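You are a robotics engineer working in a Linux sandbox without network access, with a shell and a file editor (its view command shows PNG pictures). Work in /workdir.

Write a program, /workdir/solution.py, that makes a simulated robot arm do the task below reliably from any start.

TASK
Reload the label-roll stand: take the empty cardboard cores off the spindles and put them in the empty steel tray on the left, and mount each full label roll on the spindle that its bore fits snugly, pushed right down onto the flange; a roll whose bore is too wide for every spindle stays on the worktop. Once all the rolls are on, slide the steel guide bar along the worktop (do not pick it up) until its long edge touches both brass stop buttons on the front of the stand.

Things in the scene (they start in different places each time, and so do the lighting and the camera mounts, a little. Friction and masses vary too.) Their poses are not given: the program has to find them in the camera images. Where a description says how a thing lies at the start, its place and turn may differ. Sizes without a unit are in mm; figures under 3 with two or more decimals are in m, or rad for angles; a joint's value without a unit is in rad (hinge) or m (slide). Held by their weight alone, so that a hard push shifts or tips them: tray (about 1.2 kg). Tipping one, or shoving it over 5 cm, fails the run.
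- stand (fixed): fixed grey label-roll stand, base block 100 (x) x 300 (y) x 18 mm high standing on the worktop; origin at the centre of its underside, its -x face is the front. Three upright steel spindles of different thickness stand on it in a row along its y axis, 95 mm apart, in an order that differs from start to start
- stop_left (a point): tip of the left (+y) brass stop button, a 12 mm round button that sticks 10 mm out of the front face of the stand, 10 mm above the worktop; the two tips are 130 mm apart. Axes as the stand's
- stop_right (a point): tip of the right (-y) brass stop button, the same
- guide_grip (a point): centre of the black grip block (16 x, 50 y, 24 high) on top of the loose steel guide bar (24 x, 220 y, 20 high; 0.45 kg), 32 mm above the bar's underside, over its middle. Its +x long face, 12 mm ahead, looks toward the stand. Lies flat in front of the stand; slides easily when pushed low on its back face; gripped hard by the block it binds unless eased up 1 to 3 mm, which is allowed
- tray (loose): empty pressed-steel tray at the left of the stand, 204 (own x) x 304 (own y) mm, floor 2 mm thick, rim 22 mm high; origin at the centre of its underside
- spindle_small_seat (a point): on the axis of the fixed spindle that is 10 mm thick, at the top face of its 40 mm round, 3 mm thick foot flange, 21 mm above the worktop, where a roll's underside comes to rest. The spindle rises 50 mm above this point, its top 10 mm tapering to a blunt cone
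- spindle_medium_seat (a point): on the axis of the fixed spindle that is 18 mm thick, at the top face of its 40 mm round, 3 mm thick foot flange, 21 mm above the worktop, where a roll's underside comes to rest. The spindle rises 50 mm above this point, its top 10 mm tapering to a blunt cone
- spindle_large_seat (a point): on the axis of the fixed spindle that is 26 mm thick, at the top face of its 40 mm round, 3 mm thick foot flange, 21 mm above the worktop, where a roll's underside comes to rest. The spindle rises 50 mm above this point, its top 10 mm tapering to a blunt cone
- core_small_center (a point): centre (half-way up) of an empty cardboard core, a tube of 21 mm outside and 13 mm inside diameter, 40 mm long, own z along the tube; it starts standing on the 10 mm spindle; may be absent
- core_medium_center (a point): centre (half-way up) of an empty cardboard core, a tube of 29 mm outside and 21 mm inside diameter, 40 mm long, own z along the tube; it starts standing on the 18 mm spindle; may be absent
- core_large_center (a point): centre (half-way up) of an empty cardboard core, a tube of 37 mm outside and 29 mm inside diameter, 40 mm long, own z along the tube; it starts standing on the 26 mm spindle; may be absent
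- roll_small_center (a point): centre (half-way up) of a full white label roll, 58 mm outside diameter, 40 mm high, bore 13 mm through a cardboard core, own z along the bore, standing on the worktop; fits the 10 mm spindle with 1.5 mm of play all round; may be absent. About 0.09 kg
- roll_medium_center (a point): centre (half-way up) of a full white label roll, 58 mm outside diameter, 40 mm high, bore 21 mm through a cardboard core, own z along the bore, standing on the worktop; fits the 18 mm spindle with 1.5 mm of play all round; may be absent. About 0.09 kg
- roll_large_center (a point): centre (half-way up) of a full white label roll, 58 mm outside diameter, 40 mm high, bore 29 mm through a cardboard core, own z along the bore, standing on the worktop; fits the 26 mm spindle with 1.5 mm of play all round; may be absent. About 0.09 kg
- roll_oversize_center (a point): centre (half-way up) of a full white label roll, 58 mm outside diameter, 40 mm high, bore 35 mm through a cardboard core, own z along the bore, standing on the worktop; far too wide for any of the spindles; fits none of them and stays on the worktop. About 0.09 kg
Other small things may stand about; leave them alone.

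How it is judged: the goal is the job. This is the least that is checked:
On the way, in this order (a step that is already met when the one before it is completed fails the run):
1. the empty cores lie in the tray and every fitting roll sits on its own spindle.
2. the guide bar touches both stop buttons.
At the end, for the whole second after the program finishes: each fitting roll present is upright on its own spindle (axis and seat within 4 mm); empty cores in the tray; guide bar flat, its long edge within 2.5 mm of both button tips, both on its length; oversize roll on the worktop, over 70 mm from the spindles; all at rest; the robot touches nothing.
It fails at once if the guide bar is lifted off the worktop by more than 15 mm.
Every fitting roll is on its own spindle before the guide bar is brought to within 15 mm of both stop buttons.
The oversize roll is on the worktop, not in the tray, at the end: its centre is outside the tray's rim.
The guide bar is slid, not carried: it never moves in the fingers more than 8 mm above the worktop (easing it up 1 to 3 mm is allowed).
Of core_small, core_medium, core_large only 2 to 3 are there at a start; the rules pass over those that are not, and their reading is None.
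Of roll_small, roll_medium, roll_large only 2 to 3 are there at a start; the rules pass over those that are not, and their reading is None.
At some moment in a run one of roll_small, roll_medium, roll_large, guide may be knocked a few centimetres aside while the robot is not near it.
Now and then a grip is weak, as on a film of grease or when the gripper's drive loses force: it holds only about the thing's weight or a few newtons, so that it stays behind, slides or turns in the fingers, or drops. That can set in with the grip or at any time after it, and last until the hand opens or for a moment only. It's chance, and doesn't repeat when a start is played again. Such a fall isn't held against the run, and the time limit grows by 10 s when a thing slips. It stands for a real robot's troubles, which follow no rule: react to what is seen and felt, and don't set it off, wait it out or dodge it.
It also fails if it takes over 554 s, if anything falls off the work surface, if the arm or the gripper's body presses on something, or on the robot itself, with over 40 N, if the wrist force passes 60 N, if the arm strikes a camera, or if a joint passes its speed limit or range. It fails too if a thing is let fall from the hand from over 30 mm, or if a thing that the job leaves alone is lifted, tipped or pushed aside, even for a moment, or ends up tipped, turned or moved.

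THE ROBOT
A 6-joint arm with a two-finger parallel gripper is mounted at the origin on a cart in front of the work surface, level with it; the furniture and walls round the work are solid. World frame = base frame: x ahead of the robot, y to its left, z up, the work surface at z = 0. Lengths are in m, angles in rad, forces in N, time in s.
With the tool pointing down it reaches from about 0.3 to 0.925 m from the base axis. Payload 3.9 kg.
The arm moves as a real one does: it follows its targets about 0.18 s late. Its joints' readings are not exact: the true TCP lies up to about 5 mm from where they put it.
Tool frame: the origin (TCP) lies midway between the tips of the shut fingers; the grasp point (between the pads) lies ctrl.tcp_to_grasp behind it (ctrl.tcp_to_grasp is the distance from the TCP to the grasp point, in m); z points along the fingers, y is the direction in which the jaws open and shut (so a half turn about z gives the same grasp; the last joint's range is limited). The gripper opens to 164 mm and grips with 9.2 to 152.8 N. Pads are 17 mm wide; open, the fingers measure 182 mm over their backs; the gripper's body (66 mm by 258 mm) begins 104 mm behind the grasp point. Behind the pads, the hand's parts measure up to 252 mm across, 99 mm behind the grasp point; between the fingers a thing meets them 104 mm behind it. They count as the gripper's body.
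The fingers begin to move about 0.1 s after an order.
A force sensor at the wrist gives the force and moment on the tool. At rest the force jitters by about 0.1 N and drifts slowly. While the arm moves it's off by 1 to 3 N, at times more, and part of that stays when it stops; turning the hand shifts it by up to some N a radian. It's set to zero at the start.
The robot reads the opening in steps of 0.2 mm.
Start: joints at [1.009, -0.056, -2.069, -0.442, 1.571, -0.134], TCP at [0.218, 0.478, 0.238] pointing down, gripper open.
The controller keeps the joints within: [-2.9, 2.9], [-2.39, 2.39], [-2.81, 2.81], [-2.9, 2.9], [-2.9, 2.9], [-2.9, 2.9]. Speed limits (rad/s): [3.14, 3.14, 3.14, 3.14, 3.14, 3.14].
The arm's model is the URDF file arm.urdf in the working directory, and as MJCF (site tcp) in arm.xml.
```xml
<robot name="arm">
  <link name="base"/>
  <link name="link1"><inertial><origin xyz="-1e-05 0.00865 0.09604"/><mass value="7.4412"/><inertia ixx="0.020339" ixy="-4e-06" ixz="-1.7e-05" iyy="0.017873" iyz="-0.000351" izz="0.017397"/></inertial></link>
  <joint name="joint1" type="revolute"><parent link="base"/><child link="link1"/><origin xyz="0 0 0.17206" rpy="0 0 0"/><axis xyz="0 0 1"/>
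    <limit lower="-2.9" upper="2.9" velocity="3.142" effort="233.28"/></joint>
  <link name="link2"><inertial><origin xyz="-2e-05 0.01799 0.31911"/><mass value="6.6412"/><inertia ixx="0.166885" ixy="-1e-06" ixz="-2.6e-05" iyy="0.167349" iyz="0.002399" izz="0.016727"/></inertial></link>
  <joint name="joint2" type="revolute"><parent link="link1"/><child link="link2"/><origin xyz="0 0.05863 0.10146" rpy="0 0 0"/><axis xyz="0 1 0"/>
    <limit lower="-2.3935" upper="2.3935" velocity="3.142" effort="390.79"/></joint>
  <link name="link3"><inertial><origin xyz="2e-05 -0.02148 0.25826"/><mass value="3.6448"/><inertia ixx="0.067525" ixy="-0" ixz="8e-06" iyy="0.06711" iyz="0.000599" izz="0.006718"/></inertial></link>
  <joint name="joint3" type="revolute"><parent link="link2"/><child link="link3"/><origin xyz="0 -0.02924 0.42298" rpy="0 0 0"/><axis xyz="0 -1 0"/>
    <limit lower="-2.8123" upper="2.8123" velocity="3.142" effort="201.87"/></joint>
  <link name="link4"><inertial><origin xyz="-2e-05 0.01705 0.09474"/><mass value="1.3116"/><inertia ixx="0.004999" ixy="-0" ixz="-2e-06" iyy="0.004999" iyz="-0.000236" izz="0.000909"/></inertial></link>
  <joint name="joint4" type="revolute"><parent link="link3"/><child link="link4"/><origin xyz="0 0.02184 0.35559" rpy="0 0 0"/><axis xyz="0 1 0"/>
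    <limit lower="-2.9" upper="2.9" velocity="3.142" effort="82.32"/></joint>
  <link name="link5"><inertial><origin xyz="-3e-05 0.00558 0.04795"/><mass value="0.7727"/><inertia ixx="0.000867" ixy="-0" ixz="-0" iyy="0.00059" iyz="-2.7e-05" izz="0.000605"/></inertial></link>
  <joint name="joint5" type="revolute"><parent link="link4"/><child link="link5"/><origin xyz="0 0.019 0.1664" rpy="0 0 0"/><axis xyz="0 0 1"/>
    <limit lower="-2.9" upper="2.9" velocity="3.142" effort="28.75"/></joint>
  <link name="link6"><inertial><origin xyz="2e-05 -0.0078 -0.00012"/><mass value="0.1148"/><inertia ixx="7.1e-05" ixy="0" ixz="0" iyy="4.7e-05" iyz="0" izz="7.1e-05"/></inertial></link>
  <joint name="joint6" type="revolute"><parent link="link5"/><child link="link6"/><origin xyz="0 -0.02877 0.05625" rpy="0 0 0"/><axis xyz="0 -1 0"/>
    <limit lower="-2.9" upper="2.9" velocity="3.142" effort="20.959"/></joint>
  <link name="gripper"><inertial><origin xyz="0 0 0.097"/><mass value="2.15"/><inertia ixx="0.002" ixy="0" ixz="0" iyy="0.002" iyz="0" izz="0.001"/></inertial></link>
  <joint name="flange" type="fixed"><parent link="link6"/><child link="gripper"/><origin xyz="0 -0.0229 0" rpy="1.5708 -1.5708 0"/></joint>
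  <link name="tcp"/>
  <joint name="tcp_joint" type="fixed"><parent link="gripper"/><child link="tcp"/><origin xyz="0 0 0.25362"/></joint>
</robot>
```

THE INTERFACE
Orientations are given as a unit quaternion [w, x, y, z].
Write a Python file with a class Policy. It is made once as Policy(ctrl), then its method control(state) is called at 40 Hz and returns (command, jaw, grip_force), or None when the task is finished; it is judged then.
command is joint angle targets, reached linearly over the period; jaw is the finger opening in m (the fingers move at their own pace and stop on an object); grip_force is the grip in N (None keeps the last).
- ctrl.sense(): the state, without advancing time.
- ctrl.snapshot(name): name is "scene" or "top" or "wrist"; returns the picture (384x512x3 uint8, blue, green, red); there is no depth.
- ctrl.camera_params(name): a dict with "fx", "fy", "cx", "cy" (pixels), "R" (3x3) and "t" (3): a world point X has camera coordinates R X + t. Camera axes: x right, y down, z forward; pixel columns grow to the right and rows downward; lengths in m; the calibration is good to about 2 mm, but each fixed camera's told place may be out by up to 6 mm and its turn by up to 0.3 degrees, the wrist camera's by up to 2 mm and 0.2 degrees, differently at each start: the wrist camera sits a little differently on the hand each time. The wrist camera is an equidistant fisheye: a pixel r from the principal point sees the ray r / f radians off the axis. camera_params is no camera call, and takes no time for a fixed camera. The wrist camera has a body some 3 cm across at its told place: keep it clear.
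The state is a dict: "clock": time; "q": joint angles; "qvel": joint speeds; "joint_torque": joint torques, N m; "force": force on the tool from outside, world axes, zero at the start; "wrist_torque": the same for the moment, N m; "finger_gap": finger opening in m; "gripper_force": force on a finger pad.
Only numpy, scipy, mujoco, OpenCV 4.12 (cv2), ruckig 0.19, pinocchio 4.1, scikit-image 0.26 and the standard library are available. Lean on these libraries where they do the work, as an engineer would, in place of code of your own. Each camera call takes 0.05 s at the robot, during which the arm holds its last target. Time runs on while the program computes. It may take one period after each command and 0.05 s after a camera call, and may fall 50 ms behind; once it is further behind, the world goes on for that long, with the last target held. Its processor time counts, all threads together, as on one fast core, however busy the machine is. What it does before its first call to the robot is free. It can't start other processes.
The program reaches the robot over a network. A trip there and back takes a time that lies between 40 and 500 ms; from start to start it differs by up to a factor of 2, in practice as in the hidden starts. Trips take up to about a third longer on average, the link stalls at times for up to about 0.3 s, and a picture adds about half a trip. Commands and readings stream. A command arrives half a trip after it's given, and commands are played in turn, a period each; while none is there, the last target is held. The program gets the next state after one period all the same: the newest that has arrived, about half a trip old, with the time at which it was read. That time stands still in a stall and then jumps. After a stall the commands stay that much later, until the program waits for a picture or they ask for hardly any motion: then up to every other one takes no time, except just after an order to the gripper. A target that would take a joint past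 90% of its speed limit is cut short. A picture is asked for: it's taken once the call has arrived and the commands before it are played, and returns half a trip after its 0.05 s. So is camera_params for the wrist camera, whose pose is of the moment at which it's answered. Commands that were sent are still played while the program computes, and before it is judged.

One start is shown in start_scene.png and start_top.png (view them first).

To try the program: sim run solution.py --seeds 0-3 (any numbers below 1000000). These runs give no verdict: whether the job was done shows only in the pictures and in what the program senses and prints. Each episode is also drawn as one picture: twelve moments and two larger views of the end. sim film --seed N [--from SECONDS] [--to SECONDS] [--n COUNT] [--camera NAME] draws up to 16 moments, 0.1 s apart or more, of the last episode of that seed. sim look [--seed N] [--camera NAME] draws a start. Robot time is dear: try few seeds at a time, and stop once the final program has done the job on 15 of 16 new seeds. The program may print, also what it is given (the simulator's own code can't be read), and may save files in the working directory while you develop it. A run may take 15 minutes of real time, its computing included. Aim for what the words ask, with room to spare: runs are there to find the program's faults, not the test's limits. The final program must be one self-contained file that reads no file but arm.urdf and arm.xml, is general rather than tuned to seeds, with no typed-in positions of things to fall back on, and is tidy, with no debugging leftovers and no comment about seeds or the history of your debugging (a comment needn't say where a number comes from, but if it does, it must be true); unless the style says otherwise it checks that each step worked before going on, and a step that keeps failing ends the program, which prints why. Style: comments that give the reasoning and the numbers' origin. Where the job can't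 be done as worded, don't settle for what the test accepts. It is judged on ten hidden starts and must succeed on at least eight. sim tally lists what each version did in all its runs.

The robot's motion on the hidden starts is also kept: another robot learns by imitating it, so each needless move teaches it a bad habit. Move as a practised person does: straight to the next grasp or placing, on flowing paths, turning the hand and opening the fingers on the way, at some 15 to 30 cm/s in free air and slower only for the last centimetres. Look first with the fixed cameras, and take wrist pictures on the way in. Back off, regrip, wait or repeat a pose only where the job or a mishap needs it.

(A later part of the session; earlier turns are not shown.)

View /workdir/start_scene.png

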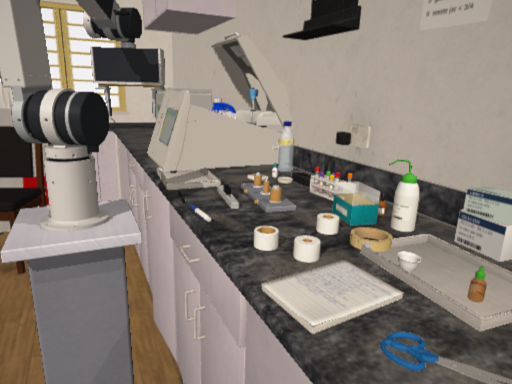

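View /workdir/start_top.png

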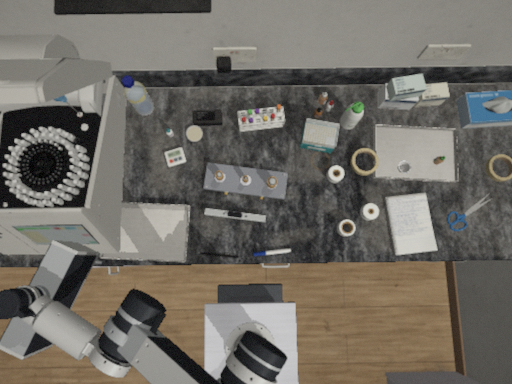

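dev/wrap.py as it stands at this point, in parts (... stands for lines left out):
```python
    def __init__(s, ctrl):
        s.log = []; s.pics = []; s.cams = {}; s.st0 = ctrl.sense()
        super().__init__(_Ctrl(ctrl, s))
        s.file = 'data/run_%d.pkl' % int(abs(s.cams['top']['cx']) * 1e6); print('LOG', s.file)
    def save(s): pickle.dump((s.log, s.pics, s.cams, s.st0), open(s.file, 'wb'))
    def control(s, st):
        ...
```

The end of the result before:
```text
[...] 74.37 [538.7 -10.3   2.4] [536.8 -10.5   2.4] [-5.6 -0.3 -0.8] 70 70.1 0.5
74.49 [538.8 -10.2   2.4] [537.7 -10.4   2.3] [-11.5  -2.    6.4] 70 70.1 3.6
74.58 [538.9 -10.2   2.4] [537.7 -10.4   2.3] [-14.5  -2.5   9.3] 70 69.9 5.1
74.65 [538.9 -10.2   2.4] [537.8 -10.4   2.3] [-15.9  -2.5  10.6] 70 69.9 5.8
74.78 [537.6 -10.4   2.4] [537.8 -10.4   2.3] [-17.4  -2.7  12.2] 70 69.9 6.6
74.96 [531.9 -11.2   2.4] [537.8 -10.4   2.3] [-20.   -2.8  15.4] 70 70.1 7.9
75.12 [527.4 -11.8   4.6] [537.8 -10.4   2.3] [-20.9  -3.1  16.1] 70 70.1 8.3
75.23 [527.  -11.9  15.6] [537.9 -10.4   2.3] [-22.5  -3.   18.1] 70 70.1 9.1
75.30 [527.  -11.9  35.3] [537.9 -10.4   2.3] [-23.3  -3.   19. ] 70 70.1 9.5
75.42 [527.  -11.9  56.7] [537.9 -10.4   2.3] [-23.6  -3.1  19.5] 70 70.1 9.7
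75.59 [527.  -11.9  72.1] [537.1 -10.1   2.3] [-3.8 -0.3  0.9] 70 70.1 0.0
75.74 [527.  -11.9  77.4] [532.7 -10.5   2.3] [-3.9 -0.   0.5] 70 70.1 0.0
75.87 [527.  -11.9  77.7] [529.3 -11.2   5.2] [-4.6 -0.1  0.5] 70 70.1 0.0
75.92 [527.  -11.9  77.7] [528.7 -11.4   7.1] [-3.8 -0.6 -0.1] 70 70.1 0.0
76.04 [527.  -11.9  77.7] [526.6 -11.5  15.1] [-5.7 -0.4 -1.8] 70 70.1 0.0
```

```bash
cd /workdir; python3 - <<'E'
s=open('dev/part1.py').read()
a=s.index("def roll_outline"); b=s.index("def measure_bar")
s=s[:a]+'''def find_newcomer(view, before, channel, size):
    """Where a thing of about this size has turned up since an earlier picture from the same fixed camera."""
    step = 0.003
    grid = plane_grid(*BENCH, 0.02, step)
    change = view.sample((getattr(view, channel) - getattr(before, channel)) * view.clear, view.project(grid))
    change = cv2.blur(change, (round(size / step),) * 2)
    return grid[np.unravel_index(np.argmax(change), change.shape)]


# A tube (roll or core) in any attitude: its centre, the direction of its bore, and how well the picture bears it out.
Tube = namedtuple("Tube", "centre axis score")
UP = np.array([0.0, 0.0, 1.0])


def underside(tube):
    return tube.centre - tube.axis * TUBE_H / 2


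def lean_of(tube):
    return np.arccos(min(abs(tube.axis[2]), 1))


def axes_along(axis):
    return Rotation.align_vectors([axis], [UP])[0].as_matrix()


def roll_outline(view, size, centre, axis):
    """The edges of a roll that show well, about its centre: its silhouette, and its core on the end in sight."""
    axes = axes_along(axis if axis @ (view.centre - centre) > 0 else -axis)
    eye, radius, half = (view.centre - centre) @ axes, ROLL_R - FACET, TUBE_H / 2
    near_rim, far_rim = ring(radius, half, EITHER), ring(radius, -half, EITHER)
    side_shows = faces_camera(near_rim, eye)
    pieces = [part(far_rim, side_shows), part(near_rim, side_shows != (eye[2] > half))]
    if eye[2] > 0.3 * np.linalg.norm(eye):
        pieces.append(ring(CORE_OD[size] / 2 - FACET, half, BROWN, count=72))
    if np.hypot(*eye[:2]) > 0.5 * np.linalg.norm(eye):  # seen from the side, the straight flanks are long enough to use
        for sign in (-1, 1):
            angle = np.arctan2(eye[1], eye[0]) + sign * np.arccos(radius / np.hypot(*eye[:2]))
            x, y = radius * np.cos(angle), radius * np.sin(angle)
            pieces.append(segment((x, y, -half), (x, y, half), EITHER, 0.002))
    outline = join(pieces)
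    return Outline(outline.points @ axes.T, outline.tangents @ axes.T, outline.kind)


def fit_roll(view, size, centre, axis=UP, sigma_z=1e-5, pivots=(), widths=(3, 2)):
    """Fit a roll from a rough pose; it may turn about the given axes only."""
    pivots = np.reshape(pivots, (-1, 3))

    def place(p, points):
        return Rotation.from_rotvec(p[3:] @ pivots).apply(points) + p[:3]

    p, share = fit_edges(view, roll_outline(view, size, centre, axis), np.r_[centre, np.zeros(len(pivots))],
                         np.r_[0.004, 0.004, sigma_z, np.full(len(pivots), 0.15)], widths, place)
    return Tube(p[:3], place(p, axis) - p[:3], share)


def best_of(tubes, min_score):
    return max((tube for tube in tubes if tube.score > min_score), key=lambda tube: tube.score, default=None)


def core_discs(view, z, near, reach):
    """Centre and diameter of each patch of cardboard within reach of a point, taken to be at height z."""
    for blob in cardboard_blobs(view, 100):
        centre, radius = cv2.minEnclosingCircle(view.on_plane(blob, z)[:, :2].astype(np.float32))
        if np.linalg.norm(centre - near[:2]) < reach:
            yield np.r_[centre, z], 2 * radius


def find_roll(view, size, near, reach):
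    """The upright roll of this size whose underside is within reach of a point and level with it, or None."""
    # Large and oversize cores differ by 6 mm, so 3 mm either way tells the sizes apart.
    return best_of((fit_roll(view, size, top - UP * TUBE_H / 2)
                    for top, diameter in core_discs(view, near[2] + TUBE_H, near, reach)
                    if abs(diameter - CORE_OD[size]) < 0.003), 0.6)


def find_held_roll(view, size, expected, jaw_axis):
    """The roll in the fingers, which may have slid along them or turned about the jaws' axis, or None."""
    roll = None
    for slide in (0.0, 0.012, -0.012):
        fits = [fit_roll(view, size, top - UP * TUBE_H / 2, UP, 0.006, [jaw_axis], (7, 4, 2))
                for top, _ in core_discs(view, expected[2] + TUBE_H - slide, expected, 0.02)]
        roll = best_of(fits + ([roll] if roll else []), 0.55)
        if roll and roll.score > 0.8:
            break
    # Height from apparent size is good to about 2 mm; the grasp tells it better if the roll has not moved since.
    if roll and abs(underside(roll)[2] - expected[2]) < 0.003 and lean_of(roll) < 0.06:
        return fit_roll(view, size, np.r_[roll.centre[:2], expected[2] + TUBE_H / 2])
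    return roll


def find_perched_roll(view, size, near):
    """A fallen roll that still shows an end: standing on something, or leaning against it. None if there is none."""
    axes = [UP] + [np.array([0.4 * np.cos(a), 0.4 * np.sin(a), np.sqrt(0.84)]) for a in np.arange(6) * np.pi / 3]
    level = np.eye(3)[:2]
    fits = [fit_roll(view, size, top - axis * TUBE_H / 2, axis, 0.01, level, (8, 4))
            for top, diameter in core_discs(view, near[2] + TUBE_H + STAND_H, near, 0.15)
            if abs(diameter / CORE_OD[size] - 1) < 0.2 for axis in axes]
    roll = best_of(fits, 0.5)
    return roll and best_of([fit_roll(view, size, roll.centre, roll.axis, 0.005, level, (4, 2))], 0.7)


def find_lying_roll(view, size, near):
    """A roll on its side, on a surface level with the point given: from above it is a bright rectangle. Or None."""
    starts = [match_outline(view, rectangle(TUBE_H, 2 * ROLL_R, ROLL_R, 0.002), near[2], near[:2], (0.03, 0.03),
                            quarter * np.pi / 4 + np.arange(4) * np.pi / 16, 0.002)[0] for quarter in range(4)]
    return best_of((fit_roll(view, size, pose[:3] + UP * ROLL_R, rot_z(pose[3])[:, 0], pivots=[UP], widths=(8, 4, 2))
                    for pose in starts), 0.6)


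def find_core(view, size, near, ground):
    """A loose core, standing or lying, by its silhouette; ground(point) is the height of what is under a point."""
    radius = CORE_OD[size] / 2
    shape = cylinder(-UP * TUBE_H / 2, radius)
    fits = []
    for blob in cardboard_blobs(view, 80):
        middle = blob.mean(axis=0)
        z = ground(view.on_plane(middle, near[2] + 0.03))
        if np.linalg.norm(view.on_plane(middle, z)[:2] - near[:2]) > 0.25:
            continue
        for lying, yaw in ((False, 0), (True, 0), (True, np.pi / 3), (True, -np.pi / 3)):
            start = view.on_plane(middle, z + (radius if lying else TUBE_H / 2))
            body = shape[:, ::-1] if lying else shape

            def pose(p):  # scaled so that a step of 1 is about as telling in each parameter
                return np.r_[start + 0.004 * np.r_[p[:2], 0], yaw + 0.3 * p[2]]

            if overlap(view, blob, to_world(pose(np.zeros(3)), body)) > 0.4:
                result = minimize(lambda p: -overlap(view, blob, to_world(pose(p), body)), np.zeros(3), method="Nelder-Mead",
                                  options={"initial_simplex": np.eye(4, 3), "xatol": 0.05, "fatol": 0.002})
                fit = pose(result.x)
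                fits.append(Tube(fit[:3], rot_z(fit[3])[:, 0] if lying else UP, -result.fun))
    return best_of(fits, 0.7)


def measure_stand(view, guess):
    """The stand's pose, its height too (the row of flanges and the 300 mm base give the scale), or None."""
    pose, share = fit_edges(view, join([STAND_TOP, FLANGES]), guess, (0.004, 0.004, 0.004, 0.02), widths=(7, 4, 2, 2))
    return pose if share > 0.45 else None


'''+s[b:]
s=s.replace('''def faces_camera(view, outline, pose):
    """Which points of an outline lie on a side wall that the camera sees."""
    outward = np.cross(outline.tangents, [0, 0, 1])
    return np.sum(outward * (to_local(pose, view.centre) - outline.points), axis=1) > 0''','''def faces_camera(outline, eye):
    """Which points of an outline lie on a side wall that is seen from `eye`, given in the outline's own frame."""
    outward = np.cross(outline.tangents, [0, 0, 1])
    return np.sum(outward * (eye - outline.points), axis=1) > 0''')
s=s.replace("~faces_camera(view, BAR_TOP, guess)","~faces_camera(BAR_TOP, to_local(guess, view.centre))")
s=s.replace("guess, score = match_outline(view, BAR_TOP","guess, _ = match_outline(view, BAR_TOP")
s=s.replace("GRIP = 14.0","GRIP = 12.0")
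s=s.replace('''class Dropped(Exception):
    """The fingers have closed on nothing."""
''','''class Dropped(Exception):
    """The fingers have closed on nothing: the thing stayed behind or fell."""
''')
s=s.replace('''        self.held_width = None
        tcp''','''        self.held_width = None  # of the thing that should be in the fingers
        self.letting_go = False
        self.lost_at = None  # where the TCP was when the fingers were first seen to be empty
        tcp''')
a=s.index("    def wait(self"); b=s.index("    def move(self")
s=s[:a]+'''    def update(self, state):
        """Take in a reading. A held thing is watched until the readings show the fingers opening."""
        self.state = state
        if self.held_width is not None:
            if state["finger_gap"] < self.held_width - 0.005:
                self.held_width, self.lost_at = None, self.tcp
            elif self.letting_go and state["finger_gap"] > self.held_width + 0.004:
                self.held_width = None

    def check_hold(self):
        if self.lost_at is not None:
            raise Dropped

    def wait(self, seconds, until=None):
        """Hold still; returns True if until() came true in that time."""
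        for _ in range(round(seconds / PERIOD)):
            self.check_hold()
            if until and until():
                return True
            yield
        return False

    def follow(self, path, orders, stop_if=None):
        """Run along a path; brake on it if stop_if() comes true (returning True then) or the held thing is lost."""
        position, rate, stopping = -1.0, 1.0, False
        while rate > 0 and position < len(path) - 1:
            stopping = stopping or self.lost_at is not None or bool(stop_if and stop_if())
            if stopping:
                rate -= 0.1  # to a halt in 0.25 s
            else:
                self.jaw = orders.get(int(position) + 1, self.jaw)
            position = np.clip(position + rate, 0, len(path) - 1)
            i = int(position)
            self.pose = path[i] + (position - i) * (path[min(i + 1, len(path) - 1)] - path[i])
            yield
        self.check_hold()
        return stopping

'''+s[b:]
s=s.replace("self.jaw, self.held_width = width - 0.012, width","self.jaw, self.held_width, self.letting_go = width - 0.012, width, False")
s=s.replace("self.jaw, self.held_width = opening, None","self.jaw, self.letting_go = opening, True")
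s=s.replace('''    def wrist_view(self, settle=SETTLE):
        yield from self.wait(settle)
        image = self.ctrl.snapshot("wrist")
        self.state = self.ctrl.sense()
''','''    def wrist_view(self):
        yield from self.wait(SETTLE)
        image = self.ctrl.snapshot("wrist")
        self.update(self.ctrl.sense())
        self.check_hold()
''')
open('dev/part1.py','w').write(s)
E
cat > dev/part2.py <<'E'


# ============================================================================ the job
ATTEMPTS = 5  # of any one step, before the program gives up
CLEAR_Z = TIP_Z + 0.014  # nothing that the job moves among is higher than the spindles
SEARCH_Z = 0.14  # from here the wrist camera sees about 0.25 m by 0.6 m of the worktop
CORE_GRIP_Z = 0.020  # fingertips above a held core's underside
ROLL_GRIP_Z = 0.014  # the same for a roll: the pads then hold it just above its centre of mass, so it hangs upright
PLAY = 0.016  # how much wider than a thing the fingers open to take it
PUSH_Z = 0.010  # fingertips when pushing: half-way up the bar, level with the buttons
PUSH_GAP = 0.070  # two fingers this far apart steer the bar, and both push between the buttons
PUSH_REACH = PAD_W / 2 + BAR_X / 2  # from the TCP to the middle of the bar that the fingers touch
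CRAB = 0.2  # sideways drift, per distance pushed, that friction between fingers and bar can be trusted with
MAX_OFFSET = 0.030  # of the bar's middle from the stand's; at 45 mm a button would be at its very end


def nearest_turn(yaw, reference):
    """A half turn gives the same grasp: take the one that is nearer the reference."""
    return reference + (yaw - reference + np.pi / 2) % np.pi - np.pi / 2


def bearing(point):
    return np.arctan2(point[1], point[0])


class Policy:
    def __init__(self, ctrl):
        self.robot = Robot(ctrl)
        self.steps = self.job()
        self.stand = self.tray = self.bar = self.clutter = self.first_view = None
        self.sizes = []  # of the spindles, left to right
        self.cores = []  # sizes of the cores that are still on their spindles
        self.binned = {}  # size -> underside, of the cores in the tray
        self.rolls = {}  # size -> underside, of the rolls that stand on the worktop
        self.mounted = set()  # sizes of the rolls that are on their spindles
        self.astray = {}  # (kind, size) -> where to look first, for things that slipped from the fingers
        self.last_held = None  # (kind, size)
        self.tries = Counter()

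    def control(self, state):
        self.robot.update(state)
        try:
            next(self.steps)
        except StopIteration:
            return None
        except Failure as failure:
            print(f"Stopped: {failure}.")
            return None
        return self.robot.joint_targets(), self.robot.jaw, GRIP

    def note(self, text):
        print(f"{self.robot.state['clock']:5.1f} s  {text}")

    def attempt(self, what):
        self.tries[what] += 1
        if self.tries[what] > ATTEMPTS:
            raise Failure(f"could not {what} in {ATTEMPTS} attempts")

    def job(self):
        """Always do the first thing that is still to be done; a mishap merely changes what that is."""
        self.survey()
        yield from self.inspect_stand()
        while True:
            try:
                # The far spindle is loaded first, so that no roll is carried over a mounted one.
                waiting = [size for size in self.sizes if size in self.rolls]
                if self.astray:
                    kind, size = next(iter(self.astray))
                    yield from (self.recover_core if kind == "core" else self.recover_roll)(size)
                elif self.cores:
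                    yield from self.remove_core(self.cores[0])
                elif waiting:
                    yield from self.fetch_roll(waiting[0])
                elif (yield from self.set_guide()):
                    return self.note("the guide bar touches both buttons; done")
            except Dropped:
                self.note("the {1} {0} slipped from the fingers".format(*self.last_held))
                self.lose_track(*self.last_held, self.robot.lost_at)
                self.robot.lost_at = None

    def lose_track(self, kind, size, point):
        if kind == "core":
            self.binned.pop(size, None)
        else:
            self.rolls.pop(size, None)
            self.mounted.discard(size)
        self.astray[kind, size] = point

    # ------------------------------------------------------------------------ what is where
    @property
    def table_z(self):
        """The worktop's height as the joint readings have it: a few mm off zero."""
        return self.stand[2]

    def seat_of(self, size):
        return seat(self.stand, self.sizes.index(size))

    def in_tray(self, point):
        return np.all(np.abs(to_local(self.tray, point)[:2]) < (TRAY_X / 2 - 0.005, TRAY_Y / 2 - 0.005))

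    def ground(self, point):
        """Height of the surface that a thing at this place rests on."""
        on_stand = np.all(np.abs(to_local(self.stand, point)[:2]) < (STAND_X / 2, STAND_Y / 2))
        return self.table_z + STAND_H * on_stand

    def spindle_radius(self, size):
        """Of the spindle with whatever is on it."""
        return ROLL_R if size in self.mounted else CORE_OD[size] / 2 if size in self.cores else BORE[size] / 2 - 0.0015

    def obstacles(self, z, but=None):
        """Points (x, y) on the outlines of whatever fingertips coming down to height z could meet."""
        things = [(to_world(self.stand, STAND_TOP.points), STAND_H), (to_world(self.bar, BAR_TOP.points), BAR_H),
                  (to_world(self.bar, rectangle(BLOCK_X, BLOCK_Y, 0).points), BLOCK_TOP)]
        things += [(ring(ROLL_R, 0).points + p, TUBE_H) for size, p in self.rolls.items() if size != but]
        things += [(ring(self.spindle_radius(size), 0).points + self.seat_of(size), TIP_Z) for size in self.sizes]
        return np.vstack([self.clutter] + [points[:, :2] for points, height in things if self.table_z + height > z - 0.004])

    def free_spot(self):
        """A clear place on the worktop, in front of the stand and to its right, to put a roll down."""
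        spots = plane_grid(to_world(self.stand, [-0.14, -0.28, 0])[:2], (0.06, 0.12), self.table_z, 0.02).reshape(-1, 3)
        room = np.linalg.norm(spots[:, None, :2] - self.obstacles(self.table_z), axis=-1).min(axis=1)
        return spots[np.argmax(np.minimum(room, 0.09) - 0.05 * np.linalg.norm(spots - spots.mean(axis=0), axis=1))]

    # ------------------------------------------------------------------------ looking
    def survey(self):
        view = self.first_view = self.robot.top_view()
        self.stand = find_in_top(view, "stand", STAND_TOP, BENCH[0], (0.22, 0.25), 0.32)
        self.tray = find_in_top(view, "tray", TRAY_RIM, to_world(self.stand, [-0.12, 0.36, 0])[:2], (0.2, 0.2), 0.28)
        self.bar = find_in_top(view, "guide bar", BAR_TOP, to_world(self.stand, [-0.17, 0, 0])[:2], (0.09, 0.11), 0.64)
        self.rolls = name_rolls(find_rolls_in_top(view, *BENCH))
        self.clutter = find_clutter(view, self.rolls.values(), self.bar, self.stand)
        # Paint the rolls out, so that one that falls over just where it stood still shows as a change.
        for roll in self.rolls.values():
            view.grey[view.silhouette(cylinder(roll, ROLL_R + 0.004))] = np.median(view.grey)

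    def hide_spindles(self, view):
        """Mask what stands on the flanges, so that its edges are not taken for the stand's."""
        for size in self.sizes:
            view.hide(cylinder(self.seat_of(size), self.spindle_radius(size) + 0.002, TUBE_H + 0.005))

    def hide_other_tubes(self, view):
        """Mask the rolls and cores whose places are known, when looking for one that is astray."""
        for size, last in self.rolls.items():
            roll = view.fisheye and find_roll(view, size, last, 0.06)  # it may have been hit by the falling one
            self.rolls[size] = underside(roll) if roll else last
            view.hide(cylinder(self.rolls[size], ROLL_R + 0.002))
        for size in (*self.mounted, *self.cores):
            view.hide(cylinder(self.seat_of(size), self.spindle_radius(size) + 0.003))
        for size, position in self.binned.items():
            view.hide(cylinder(position, CORE_OD[size] / 2 + 0.004))

    def remeasure_stand(self, view):
        """The arm's error changes by a mm or two from place to place, so each close picture renews the stand's pose."""
        self.hide_spindles(view)
        pose = measure_stand(view, self.stand)
        if pose is not None:
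            self.stand = pose

    def inspect_stand(self):
        """On the way to the first core: measure the stand, and bring all else into line with it."""
        robot, rough = self.robot, self.stand
        look = hand_pose(to_world(rough, [-0.025, 0.05, 0.13]), rough[3])
        yield from robot.move(Leg(look, FAST, jaw=CORE_OD["large"] + PLAY))
        while len(self.cores) < 2:
            self.attempt("make out the stand and at least two cores on it")
            view = robot.centre_camera((yield from robot.wrist_view()))
            # The top camera (6 mm, 0.3 degrees) and the arm (5 mm) can disagree by about 2 cm.
            guess, _ = match_outline(view, STAND_TOP, 0.0, rough[:2], (0.025, 0.025), rough[3] + np.arange(-2, 3) * 0.015, 0.002)
            self.stand = measure_stand(view, guess)
            if self.stand is not None:
                self.sizes, self.cores = read_spindles(view, self.stand)
        self.remeasure_stand(view)
        offset = self.stand[:3] - rough[:3]
        for position in (self.tray, self.bar, *self.rolls.values()):
            position[:3] += offset
        self.clutter += offset[:2]
        robot.top_camera = dict(robot.top_camera, t=robot.top_camera["t"] - robot.top_camera["R"] @ offset)
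        self.note(f"spindles from the left {self.sizes}, cores {self.cores}, rolls {list(self.rolls)}")

    def look_over(self, point):
        """A wide wrist picture of a place, with the hand kept off the analyser (left) and the tall things at the back."""
        robot, (x, y) = self.robot, point[:2]
        look = hand_pose([np.clip(x - 0.04, 0.33, 0.66), min(y, self.stand[1] + 0.2), self.table_z + SEARCH_Z], 0.0)
        yield from robot.move(robot.rise(self.table_z + CLEAR_Z + 0.02, 0.02), Leg(look, FAST, jaw=2 * ROLL_R + PLAY))
        view = yield from robot.wrist_view()
        self.hide_other_tubes(view)
        return view

    def spot_from_above(self, channel, size):
        """Draw the hand back behind the worktop's edge, and find with the top camera what is new on it."""
        robot = self.robot
        yield from robot.move(Leg(hand_pose([0.25, np.copysign(0.25, robot.pose[1]), SEARCH_Z + 0.04], 0.0), FAST))
        yield from robot.wait(SETTLE)
        view = robot.top_view()
        self.hide_other_tubes(view)
        tcp, axes = robot.fk(robot.state["q"])
        view.hide(box((-0.06, 0.105), (-0.14, 0.14), (0, -0.4)) @ axes.T + tcp)
        if channel == "grey":  # the arm's shadow has moved off the pale tray, where no roll is ever carried
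            view.hide(to_world(self.tray, rectangle(TRAY_X + 0.02, TRAY_Y + 0.02, 0).points))
        return find_newcomer(view, self.first_view, channel, size)

    # ------------------------------------------------------------------------ gripping
    def grasp_yaw(self, tip, width, but=None, spread=0.8):
        """The turn nearest to the stand's at which both fingers come down clear of a round thing's neighbours."""
        taken = self.obstacles(tip[2], but)
        back = (width + PLAY) / 2 + FINGER_T
        corners = box((-PAD_W / 2, 0, PAD_W / 2), (-back, -back + FINGER_T, back - FINGER_T, back), (0,))

        def cost(yaw):
            fingers = to_world(np.r_[tip, yaw], corners)[:, :2]
            room = np.linalg.norm(fingers[:, None] - taken, axis=-1).min()
            return abs(yaw - self.stand[3]) + 300 * max(0.010 - room, 0)

        # The hand stays roughly across the line of reach, lest its ends swing into the tall things at the back.
        return min(bearing(tip) + np.arange(-spread, spread + 0.01, 0.05), key=cost)

    def take(self, kind, size, grip, width):
        """Come down on a thing from above, and close on it."""
        robot = self.robot
        self.attempt(f"move the {size} {kind}")
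        clear_z = max(grip[2] + 0.04, self.table_z + (CLEAR_Z if self.ground(grip[:3]) > self.table_z else TUBE_H + 0.015))
        yield from robot.move(robot.rise(self.table_z + CLEAR_Z),
                              Leg(at_height(grip, clear_z + 0.025), FAST, 0.025, jaw=width + PLAY), Leg(grip, NEAR))
        self.last_held = kind, size
        yield from robot.grasp(width)

    def take_fallen(self, kind, size, tube, width):
        """Take a tube across its diameter, however it has come to rest. Returns the fingertips' height above its lowest point."""
        lean = lean_of(tube)
        lowest = tube.centre[2] - np.cos(lean) * TUBE_H / 2 - np.sin(lean) * width / 2
        # The worktop's height is known to about 3 mm, so the fingertips stay 7 mm above it.
        tip = np.r_[tube.centre[:2], max(tube.centre[2] - 0.006, self.ground(tube.centre) + 0.007)]
        if lean < 0.15:
            yaw = self.grasp_yaw(tip, width, spread=np.pi / 2)
        else:
            yaw = nearest_turn(bearing(tube.axis), bearing(tip))
        yield from self.take(kind, size, hand_pose(tip, yaw), width)
        return tip[2] - lowest

    # ------------------------------------------------------------------------ cores
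    def remove_core(self, size):
        yield from self.take("core", size, hand_pose(self.seat_of(size) + UP * CORE_GRIP_Z, self.stand[3]), CORE_OD[size])
        self.cores.remove(size)
        yield from self.put_in_tray(size, CORE_GRIP_Z)

    def put_in_tray(self, size, grip_z):
        """Set the held core down at the first clear place along the tray's right end, from the far side."""
        robot = self.robot
        spots = to_world(self.tray, [(x, y - TRAY_Y / 2, TRAY_FLOOR) for y in (0.050, 0.075) for x in (0.056, 0, -0.056)])
        spot = max(spots, key=lambda s: min([0.050] + [np.linalg.norm(s[:2] - p[:2]) for p in self.binned.values()]))
        # The analyser may stand over the tray's left part. Turned by 60 degrees, the 258 mm hand reaches
        # only 93 mm that way. The core is let go 2 mm above the floor.
        down = hand_pose(spot + UP * (grip_z + 0.002), self.tray[3] - np.pi / 3)
        clear_z = self.table_z + CLEAR_Z + grip_z
        yield from robot.move(robot.rise(clear_z, 0.025),
                              Leg(at_height(down, clear_z + 0.015), FAST, 0.06),
                              Leg(at_height(down, down[2] + 0.008), FAST, 0.005),
                              Leg(down, SLOW))
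        yield from robot.release(CORE_OD[size] + 0.012)
        self.binned[size] = spot
        self.note(f"set the {size} core down in the tray")

    def recover_core(self, size):
        self.attempt(f"find the {size} core")
        point = np.r_[self.astray["core", size][:2], self.table_z]
        view = yield from self.look_over(point)
        core = find_core(view, size, point, self.ground)
        if core is None:
            self.astray["core", size] = yield from self.spot_from_above("redness", CORE_OD[size])
            return
        del self.astray["core", size]
        if self.in_tray(core.centre):
            self.binned[size] = np.r_[core.centre[:2], self.table_z]
            self.note("it fell into the tray")
        elif np.linalg.norm((core.centre - self.seat_of(size))[:2]) < 0.007:
            self.cores.insert(0, size)
            self.note("it is still on its spindle")
        else:
            self.note(f"it is {'lying' if lean_of(core) > 1 else 'standing'} at {np.round(core.centre, 3)}")
            grip_z = yield from self.take_fallen("core", size, core, CORE_OD[size])
            yield from self.put_in_tray(size, grip_z)

    # ------------------------------------------------------------------------ rolls
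    def roll_grip(self, size):
        tip = self.rolls[size] + UP * ROLL_GRIP_Z
        return hand_pose(tip, self.grasp_yaw(tip, 2 * ROLL_R, but=size))

    def fetch_roll(self, size):
        """Take a roll from the worktop, looking again on the way in: any of them may have been knocked aside."""
        robot = self.robot
        look = at_height(self.roll_grip(size), self.table_z + CLEAR_Z + 0.015)
        look[:3] -= 0.015 * tool_axes(look)[:, 0]  # the hand's body hides what is behind the fingers
        yield from robot.move(robot.rise(self.table_z + CLEAR_Z, 0.02), Leg(look, FAST, jaw=2 * ROLL_R + PLAY))
        view = yield from robot.wrist_view()
        for other, last in list(self.rolls.items()):
            roll = find_roll(view, other, np.r_[last[:2], self.table_z], 0.10)
            if roll:
                self.rolls[other] = underside(roll)
            elif other == size:
                self.note(f"the {size} roll is not where it was")
                return self.lose_track("roll", size, last)
        yield from self.take("roll", size, self.roll_grip(size), 2 * ROLL_R)
        del self.rolls[size]
        yield from self.mount_roll(size, BLOCK_TOP + 0.012)

    def mount_roll(self, size, lift):
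        """Carry the held roll to its spindle, having first lifted its underside to the height given, and seat it."""
        robot = self.robot
        # Stop just short of the spindle, where one picture shows both its flange and the held roll.
        look = hand_pose(self.seat_of(size) + rot_z(self.stand[3]) @ [-0.042, 0, CLEAR_Z - SEAT_Z + ROLL_GRIP_Z], self.stand[3])
        yield from robot.move(robot.rise(self.table_z + lift + ROLL_GRIP_Z), Leg(look, FAST))
        view = yield from robot.wrist_view()
        tcp, axes = robot.fk(robot.state["q"])
        roll = find_held_roll(view, size, tcp - UP * ROLL_GRIP_Z, axes[:, 1])
        if roll is None or lean_of(roll) > 0.3:
            self.note(f"the {size} roll has shifted in the fingers; taking a new grip")
            return (yield from self.put_down(size, roll.centre[2] - tcp[2] if roll else 0.0, roll.axis if roll else UP))
        view.hide(cylinder(underside(roll), ROLL_R + 0.001))
        self.remeasure_stand(view)
        flange, share = fit_edges(view, ring(FLANGE_R - FACET, 0, count=72), self.seat_of(size), (0.0005, 0.0005, 1e-5), (2, 2),
                                  lambda p, points: points + p)
        print("DBG held", 1e3 * (underside(roll) - tcp), lean_of(roll), roll.score, "stand", 1e3 * self.stand, "flange", 1e3 * (flange - self.seat_of(size)), share)
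        # If the roll has turned a little, the hand leans the other way to bring its bore upright.
        tilt = -np.arcsin(roll.axis @ axes[:, 0])
        seated = hand_pose(flange + Rotation.from_rotvec(-tilt * axes[:, 1]).apply(tcp - underside(roll)), look[3], tilt)
        if (yield from self.thread_on(size, seated)):
            yield from robot.release(2 * ROLL_R + 0.012)
            self.mounted.add(size)
            self.note(f"seated the {size} roll")
        else:
            self.note(f"the {size} roll did not go down its spindle")
            self.attempt(f"thread the {size} roll onto its spindle")
            yield from self.mount_roll(size, CLEAR_Z)

    def thread_on(self, size, seated):
        """Lower the held roll over its spindle and press it onto the flange. True if it is down."""
        robot = self.robot
        rest = robot.state["force"][2]
        over_z = max(seated[2] + TIP_Z - SEAT_Z + 0.010, robot.pose[2])
        top_speed = 0.04

        def pressing():  # the sensor is off by up to 3 N on the move
            return robot.state["force"][2] - rest > 6

        def caught():
            return pressing() and robot.tcp[2] > seated[2] + 0.008

        # 2 mm too far presses with 15 to 25 N, as the arm gives (measured: about 14 N per mm).
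        stopped = yield from robot.move(Leg(at_height(robot.pose, over_z), NEAR, 0.002),
                                        Leg(at_height(seated, over_z), NEAR, 0.004),
                                        Leg(at_height(seated, seated[2] + 0.036), 0.05, 0.004),
                                        Leg(at_height(seated, seated[2] + 0.005), 0.09, 0.004),
                                        Leg(at_height(seated, seated[2] - 0.002), SLOW), stop_if=caught)
        if stopped:
            return False
        yield from robot.wait(1.5, until=lambda: pressing() or robot.tcp[2] < seated[2] - 0.0017)
        print("DBG seat", 1e3 * (robot.tcp[2] - seated[2]), robot.state["force"][2] - rest)
        if pressing():
            return not caught()
        # No push was felt, so the grip is weak and the roll slides in it: see whether it is down.
        view = yield from robot.wrist_view()
        tcp, axes = robot.fk(robot.state["q"])
        roll = find_held_roll(view, size, self.seat_of(size), axes[:, 1])
        return roll is not None and self.is_seated(size, roll)

    def is_seated(self, size, roll):
        # Sideways the bore has 1.5 mm of play; the rest is for the measurement.
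        miss = underside(roll) - self.seat_of(size)
        return np.linalg.norm(miss[:2]) < 0.005 and abs(miss[2]) < 0.008

    def put_down(self, size, centre_z, axis):
        """Stand the held roll on a clear part of the worktop; centre_z is its centre's height above the fingertips."""
        robot = self.robot
        lean = np.arcsin(np.clip(axis @ tool_axes(robot.pose)[:, 0] * np.copysign(1, axis[2]), -1, 1))
        # Let go at under 55 degrees (radius to half height), a roll drops onto its end. One that lies further over is
        # turned up by leaning the hand, sideways, where the arm has room, and no further than keeps its body 60 mm up.
        tilt = -np.sign(lean) * min(abs(lean), 0.95) if abs(lean) > 0.6 else 0.0
        spot = self.free_spot()
        left = abs(lean + tilt)
        down = hand_pose(spot + UP * (np.cos(left) * TUBE_H / 2 + np.sin(left) * ROLL_R + 0.002),
                         -np.pi / 2 if tilt else self.stand[3], tilt)
        back = -tool_axes(down)[:, 2]
        down[:3] -= centre_z * back
        high = self.table_z + CLEAR_Z + 0.035
        yield from robot.move(robot.rise(high, 0.02), Leg(np.r_[down[:2], high, down[3], 0], FAST, 0.03),
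                              Leg(at_height(down, down[2] + 0.05), FAST, 0.01), Leg(down, 0.06))
        yield from robot.release(2 * ROLL_R + PLAY)
        self.rolls[size] = spot
        if tilt:
            yield from robot.move(Leg(down + np.r_[0.07 * back + 0.03 * UP, 0, 0], NEAR, 0.02),
                                  Leg(hand_pose(spot + UP * SEARCH_Z, down[3]), FAST))

    def recover_roll(self, size):
        self.attempt(f"find the {size} roll")
        point = np.r_[self.astray["roll", size][:2], self.table_z]
        view = yield from self.look_over(point)
        roll = (find_roll(view, size, self.seat_of(size), 0.005) or find_roll(view, size, point, 0.15)
                or find_perched_roll(view, size, point))
        if roll is None:
            # A roll on its side shows nothing to tell it by, so the top camera has to point it out.
            point = yield from self.spot_from_above("grey", TUBE_H)
            self.astray["roll", size] = point
            view = yield from self.look_over(point - [0.03, 0, 0])
            roll = (find_perched_roll(view, size, np.r_[point[:2], self.table_z])
                    or find_lying_roll(view, size, np.r_[point[:2], self.ground(point)]))
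            if roll is None:
                return
        del self.astray["roll", size]
        base = underside(roll)
        self.note(f"it is at {np.round(roll.centre, 3)}, leaning {np.degrees(lean_of(roll)):.0f} degrees")
        if self.is_seated(size, roll):
            self.mounted.add(size)
        elif lean_of(roll) < 0.15 and base[2] < self.table_z + 0.005:
            self.rolls[size] = np.r_[base[:2], self.table_z]
            yield from self.take("roll", size, self.roll_grip(size), 2 * ROLL_R)
            del self.rolls[size]
            yield from self.mount_roll(size, CLEAR_Z)
        else:
            yield from self.take_fallen("roll", size, roll, 2 * ROLL_R)
            if lean_of(roll) < 0.15:
                yield from self.mount_roll(size, CLEAR_Z)
            else:
                yield from self.put_down(size, roll.centre[2] - self.robot.pose[2], roll.axis)

    # ------------------------------------------------------------------------ guide bar
    def gaps_at(self, *ys):
        """Distance from the bar's front face to the line of the buttons' tips, at these places along the stand."""
        return to_local(self.bar, to_world(self.stand, [(STOP_X, y, 0) for y in ys]))[:, 0] - BAR_X / 2

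    def look_at_bar(self, view, search):
        self.remeasure_stand(view)
        bar = measure_bar(view, np.r_[self.bar[:2], self.table_z, self.bar[3]], search)
        if bar is not None:
            self.bar = bar
        return bar is not None

    def set_guide(self):
        """Check the rolls, then slide the bar home. True once it is seen to touch both buttons."""
        robot = self.robot
        self.attempt("bring the guide bar to its buttons")
        # Over the bar, and high enough to see the rolls as well.
        x, y, _ = to_local(self.stand, self.bar[:3])
        look = hand_pose(to_world(self.stand, [max(x, -0.14), y, 0.13]), self.stand[3])
        yield from robot.move(robot.rise(self.table_z + CLEAR_Z), Leg(look, FAST, jaw=PUSH_GAP))
        view = yield from robot.wrist_view()
        for size in list(self.mounted):
            if not find_roll(view, size, self.seat_of(size), 0.005):
                self.note(f"the {size} roll is not seen on its seat")
                self.lose_track("roll", size, self.seat_of(size))
        if self.astray or not self.look_at_bar(view, search=True):
            return False
        x, y, _ = to_local(self.stand, self.bar[:3])
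        print("DBG bar", 1e3 * x, 1e3 * y, self.bar[3] - self.stand[3], 1e3 * self.stand)
        # Pushed along an arc, the bar would end up this far to the side; some drift takes part of that away.
        end_x = max(STOP_X - BAR_X / 2 - 0.008, x)
        end_y = y + (end_x - x) * np.tan((self.bar[3] - self.stand[3]) / 2)
        drift = np.clip(end_y, -CRAB * (end_x - x), CRAB * (end_x - x))
        if abs(end_y - drift) > MAX_OFFSET:
            yield from self.shift_bar(-end_y)
            return False
        yield from self.push_bar(np.r_[to_world(self.stand, [end_x, end_y - drift, 0]), self.stand[3]])
        if not self.look_at_bar((yield from robot.wrist_view()), search=False):
            yield from self.leave_bar()
            return False
        yield from self.close_gap()
        yield from self.leave_bar()
        seen = self.look_at_bar((yield from robot.wrist_view()), search=False)
        print("DBG final gaps", 1e3 * self.gaps_at(STOP_Y, -STOP_Y), 1e3 * to_local(self.stand, self.bar[:3]))
        return seen and self.gaps_at(STOP_Y, -STOP_Y).max() < 0.0018 and abs(to_local(self.stand, self.bar[:3])[1]) < 0.040

    def shift_bar(self, distance):
        """Nudge the bar along its own length, with the open fingers astride its grip block."""
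        robot = self.robot
        self.note(f"the guide bar lies too far to one side; shifting it by {1e3 * distance:.0f} mm")
        astride = hand_pose(self.bar[:3] + UP * (BAR_H + 0.008), self.bar[3])
        along = np.r_[rot_z(self.bar[3])[:, 1], 0, 0]
        slack = np.copysign((PUSH_GAP - BLOCK_Y) / 2, distance)
        yield from robot.move(Leg(at_height(astride, self.table_z + CLEAR_Z), FAST, 0.025), Leg(astride, NEAR, 0.003),
                              Leg(astride + along * (distance + slack), 0.06), Leg(astride + along * distance, NEAR))
        self.bar[:3] += along[:3] * distance

    def push_bar(self, goal):
        """Come down behind the bar, and push it to a pose with both fingers low on its back face."""
        def behind(bar, distance=0.0):
            return hand_pose(to_world(bar, [-PUSH_REACH - distance, 0, PUSH_Z]), bar[3])

        start = behind(self.bar, 0.008)
        yield from self.robot.move(Leg(at_height(start, self.table_z + CLEAR_Z), FAST, 0.025), Leg(start, NEAR, 0.004),
                                   Leg(behind(self.bar), 0.04, 0.002), Leg(behind(goal), 0.08))
        self.bar = goal

    def close_gap(self):
        """Push on by the gap just measured, creeping over its last part until the buttons are felt."""
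        robot = self.robot
        ahead = np.r_[rot_z(self.stand[3])[:, 0], 0, 0]
        y = to_local(self.stand, robot.pose[:3])[1]
        gap = self.gaps_at(y + PUSH_GAP / 2, y - PUSH_GAP / 2).max()
        touch, rest = robot.pose + ahead * gap, robot.state["force"].copy()
        print("DBG gaps", 1e3 * self.gaps_at(STOP_Y, -STOP_Y), 1e3 * self.stand)
        # Against the buttons the force grows by about 27 N per mm (measured). At 0.7 mm/s the arm goes on for
        # under 0.8 mm before the news arrives, even if the link stalls. Sliding takes under 3 N.
        yield from robot.move(Leg(robot.pose + ahead * max(gap - 0.0022, 0), 0.02, 0.0001), Leg(touch + ahead * 0.002, 0.0007),
                              stop_if=lambda: (rest - robot.state["force"]) @ ahead[:3] > 5)
        print("DBG touch", (robot.pose - touch) @ ahead * 1e3, (robot.tcp - touch[:3]) @ ahead[:3] * 1e3)
        self.bar[:3] += ahead[:3] * gap

    def leave_bar(self):
        robot = self.robot
        away = robot.pose - np.r_[0.010 * tool_axes(robot.pose)[:, 0], 0, 0]
        yield from robot.move(Leg(away, NEAR, 0.005), Leg(at_height(away, self.table_z + CLEAR_Z), FAST))
E
python3 - <<'E'
s=open('/workdir/dev/part1.py').read()
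s=s.replace("from collections import namedtuple","from collections import Counter, namedtuple")
s=s.replace("return list(sizes), [i for i in range(3) if fit[i][sizes[i]] > 0.5]","return list(sizes), [size for f, size in zip(fit, sizes) if f[size] > 0.5]")
s=s.replace("and which carry a core.","and of those that carry a core.")
s=s.replace('''def find_clutter(view, rolls):
    """Points (x, y) of the worktop that are taken by something other than a roll: it is pale or coloured there."""''','''def find_clutter(view, rolls, bar, stand):
    """Points (x, y) of the worktop that are taken by things foreign to the job: it is pale or coloured there."""''')
s=s.replace('''> 0][:, :2]
    for roll in rolls:
        points = points[np.linalg.norm(points - roll[:2], axis=1) > ROLL_R + 0.012]
    return points
''','''> 0]
    for roll in rolls:
        points = points[np.linalg.norm((points - roll)[:, :2], axis=1) > ROLL_R + 0.012]
    for pose, size in ((bar, (BAR_X, BAR_Y)), (stand, (STAND_X, STAND_Y))):
        points = points[np.any(np.abs(to_local(pose, points)[:, :2]) > np.array(size) / 2 + 0.012, axis=1)]
    return points[:, :2]
''')
open('/workdir/dev/part1.py','w').write(s)
s=open('/workdir/dev/wrap.py').read()
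s=s.replace("int(abs(s.cams['top']['cx']) * 1e6)","int(abs(s.cams['top']['t'][1]) * 1e6)")
open('/workdir/dev/wrap.py','w').write(s)
E
sed -i '/top_speed = 0.04/d' dev/part2.py
cat > dev/mk.sh <<'E'
cd /workdir; cat dev/part1.py dev/part2.py > dev/full.py; grep -v '"DBG' dev/full.py > solution.py; cat dev/full.py dev/wrap.py > dev/run.py
E
sh dev/mk.sh; time sim run dev/run.py --seeds 2-5
```

```text
seed 2: ran (58.27 s, 0.57 s of it while the program computed)
  peaks (forces smoothed over 0.04 s; joint_speed as a share of its limit): {'wrist_N': 25.19, 'joint_speed': 0.48}
  printed:
    LOG data/run_507910.pkl
      4.9 s  spindles from the left ['medium', 'small', 'large'], cores ['medium', 'small', 'large'], rolls ['small', 'large', 'oversize']
      9.5 s  set the medium core down in the tray
     15.9 s  set the small core down in the tray
     22.9 s  set the large core down in the tray
    DBG held [ -0.85  -0.29 -14.  ] 1.4901161193847656e-08 0.6808510638297872 stand [ 592.79   25.49   -6.95 -122.36] flange [-0.26 -0.18  0.  ] 0.9444444444444444
    DBG seat 0.3050763031468423 10.073875293946934
     35.5 s  seated the small roll
    DBG held [ -0.37  -0.38 -14.  ] 1.4901161193847656e-08 0.7534246575342466 stand [ 592.99   25.34   -5.8  -123.21] flange [-0.19 -0.16  0.  ] 0.782608695652174
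    DBG seat -0.7451033081381162 6.726675226625459
     45.8 s  seated the large roll
    DBG bar -139.88624582732908 -2.6242092433572686 0.16830251004904478 [ 593.22   25.61  -10.21 -123.81]
    DBG gaps [9.45 9.89] [ 593.04   25.19   -6.91 -123.35]
    DBG touch -0.924760129588688 -1.5696529764798142
    DBG final gaps [1.22 1.22] [-73.22  -0.13   0.  ]
     56.7 s  the guide bar touches both buttons; done
seed 3: ran (53.69 s, 0.52 s of it while the program computed)
  peaks (forces smoothed over 0.04 s; joint_speed as a share of its limit): {'wrist_N': 25.15, 'joint_speed': 0.56}
  printed:
    LOG data/run_505081.pkl
      5.0 s  spindles from the left ['small', 'medium', 'large'], cores ['small', 'large'], rolls ['small', 'medium', 'oversize']
      9.6 s  set the small core down in the tray
     16.4 s  set the large core down in the tray
    DBG held [ -0.08   0.03 -10.99] 0.027686965403406295 0.8709677419354839 stand [607.41 -46.4   -6.01  27.62] flange [-0.16  0.3  -0.  ] 1.0
    DBG seat 3.613668216529833 8.995494137838609
     29.0 s  seated the small roll
    DBG held [ -0.17  -0.15 -14.  ] 0.0 0.9240506329113924 stand [607.45 -45.69  -5.75  26.49] flange [-0.08 -0.05  0.  ] 0.796875
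    DBG seat 0.25581950205758736 11.640726580463118
     40.1 s  seated the medium roll
    DBG bar -168.98857227714606 48.00026113855127 -0.10277903050765 [608.07 -45.56  -6.68  25.72]
    DBG gaps [8.   8.16] [607.91 -46.4   -5.15  26.31]
    DBG touch -0.557260129588833 -1.177129802939893
    DBG final gaps [0.25 0.53] [-72.34  27.19   0.  ]
     52.1 s  the guide bar touches both buttons; done
seed 4: ran (111.92 s, 0.42 s of it while the program computed)
  peaks (forces smoothed over 0.04 s; joint_speed as a share of its limit): {'wrist_N': 25.95, 'joint_speed': 0.59}
  printed:
    LOG data/run_526770.pkl
      5.4 s  spindles from the left ['medium', 'large', 'small'], cores ['medium', 'large'], rolls ['large', 'oversize', 'small']
      9.9 s  set the medium core down in the tray
     16.0 s  set the large core down in the tray
    DBG held [ -0.61  -0.05 -14.  ] 0.0 0.7945205479452054 stand [ 652.94  -24.62   -8.15 -122.08] flange [-0.29 -0.   -0.  ] 0.6956521739130435
    DBG seat -0.3187296211796947 8.177214555598121
     29.2 s  seated the large roll
    DBG held [-12.71   1.17 -17.16] 0.2611360446797558 0.7692307692307693 stand [ 653.29  -23.55   -7.15 -122.4 ] flange [-0.38 -0.63 -0.  ] 1.0
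     39.7 s  the small roll did not go down its spindle
     42.2 s  the small roll has shifted in the fingers; taking a new grip
     47.9 s  the small roll is not where it was
     55.0 s  it is at [ 0.53 -0.35  0.02], leaning 90 degrees
    DBG held [ -0.2    0.12 -14.  ] 0.0 0.7419354838709677 stand [ 653.4   -23.18   -7.16 -122.75] flange [-0.28 -0.54 -0.  ] 0.9722222222222222
    DBG seat 36.782587776269565 13.322332448839424
     72.8 s  the small roll did not go down its spindle
     75.2 s  the small roll has shifted in the fingers; taking a new grip
    DBG held [ -0.16  -0.02 -14.  ] 0.0 0.7634408602150538 stand [ 653.03  -23.72   -7.1  -122.53] flange [-0.15 -0.52 -0.  ] 0.9722222222222222
    DBG seat 39.48436334102736 20.643303361282697
     87.4 s  the small roll did not go down its spindle
     90.0 s  the small roll has shifted in the fingers; taking a new grip
    DBG held [  0.08  -0.05 -14.  ] 0.0 0.7741935483870968 stand [ 653.14  -23.73   -7.21 -122.71] flange [-0.24 -0.54 -0.  ] 0.9861111111111112
    DBG seat 39.88890828792065 16.398384337666357
    102.0 s  the small roll did not go down its spindle
    104.6 s  the small roll has shifted in the fingers; taking a new grip
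    Stopped: could not move the small roll in 5 attempts.
seed 5: ran (117.12 s, 0.41 s of it while the program computed)
  peaks (forces smoothed over 0.04 s; joint_speed as a share of its limit): {'wrist_N': 17.6, 'joint_speed': 0.55}
  printed:
    LOG data/run_513458.pkl
      5.2 s  spindles from the left ['large', 'small', 'medium'], cores ['large', 'small', 'medium'], rolls ['small', 'oversize', 'medium']
      9.8 s  set the large core down in the tray
     16.1 s  set the small core down in the tray
     23.0 s  set the medium core down in the tray
    DBG held [-12.94   0.66 -14.73] 0.26920840296895476 0.735632183908046 stand [656.32  22.79  -7.82 -64.22] flange [-0.18 -0.09  0.  ] 1.0
     33.9 s  the small roll did not go down its spindle
     36.5 s  the small roll has shifted in the fingers; taking a new grip
     42.2 s  the small roll is not where it was
     49.2 s  it is at [ 0.52 -0.24  0.02], leaning 90 degrees
    DBG held [-12.54   0.61 -15.42] 0.2685673849577729 0.7391304347826086 stand [656.3   22.65  -7.9  -64.28] flange [-0.17 -0.1  -0.  ] 1.0
     67.1 s  the small roll did not go down its spindle
     69.8 s  the small roll has shifted in the fingers; taking a new grip
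     75.5 s  the small roll is not where it was
     82.5 s  it is at [ 0.52 -0.26  0.02], leaning 90 degrees
    DBG held [-12.79   0.54 -16.23] 0.26489752599688915 0.7446808510638298 stand [656.29  22.66  -7.85 -64.31] flange [-0.16 -0.11 -0.  ] 1.0
    100.3 s  the small roll did not go down its spindle
    102.7 s  the small roll has shifted in the fingers; taking a new grip
    108.4 s  the small roll is not where it was
    115.5 s  it is at [ 0.53 -0.24  0.02], leaning 90 degrees
    Stopped: could not move the small roll in 5 attempts.
seed 2 drawn, picture: /workdir/pics/film_9_2.png
seed 3 drawn, picture: /workdir/pics/film_9_3.png
seed 4 drawn, picture: /workdir/pics/film_9_4.png
seed 5 drawn, picture: /workdir/pics/film_9_5.png
4 run

real	3m25.220s
user	0m0.027s
sys	0m0.016s
```

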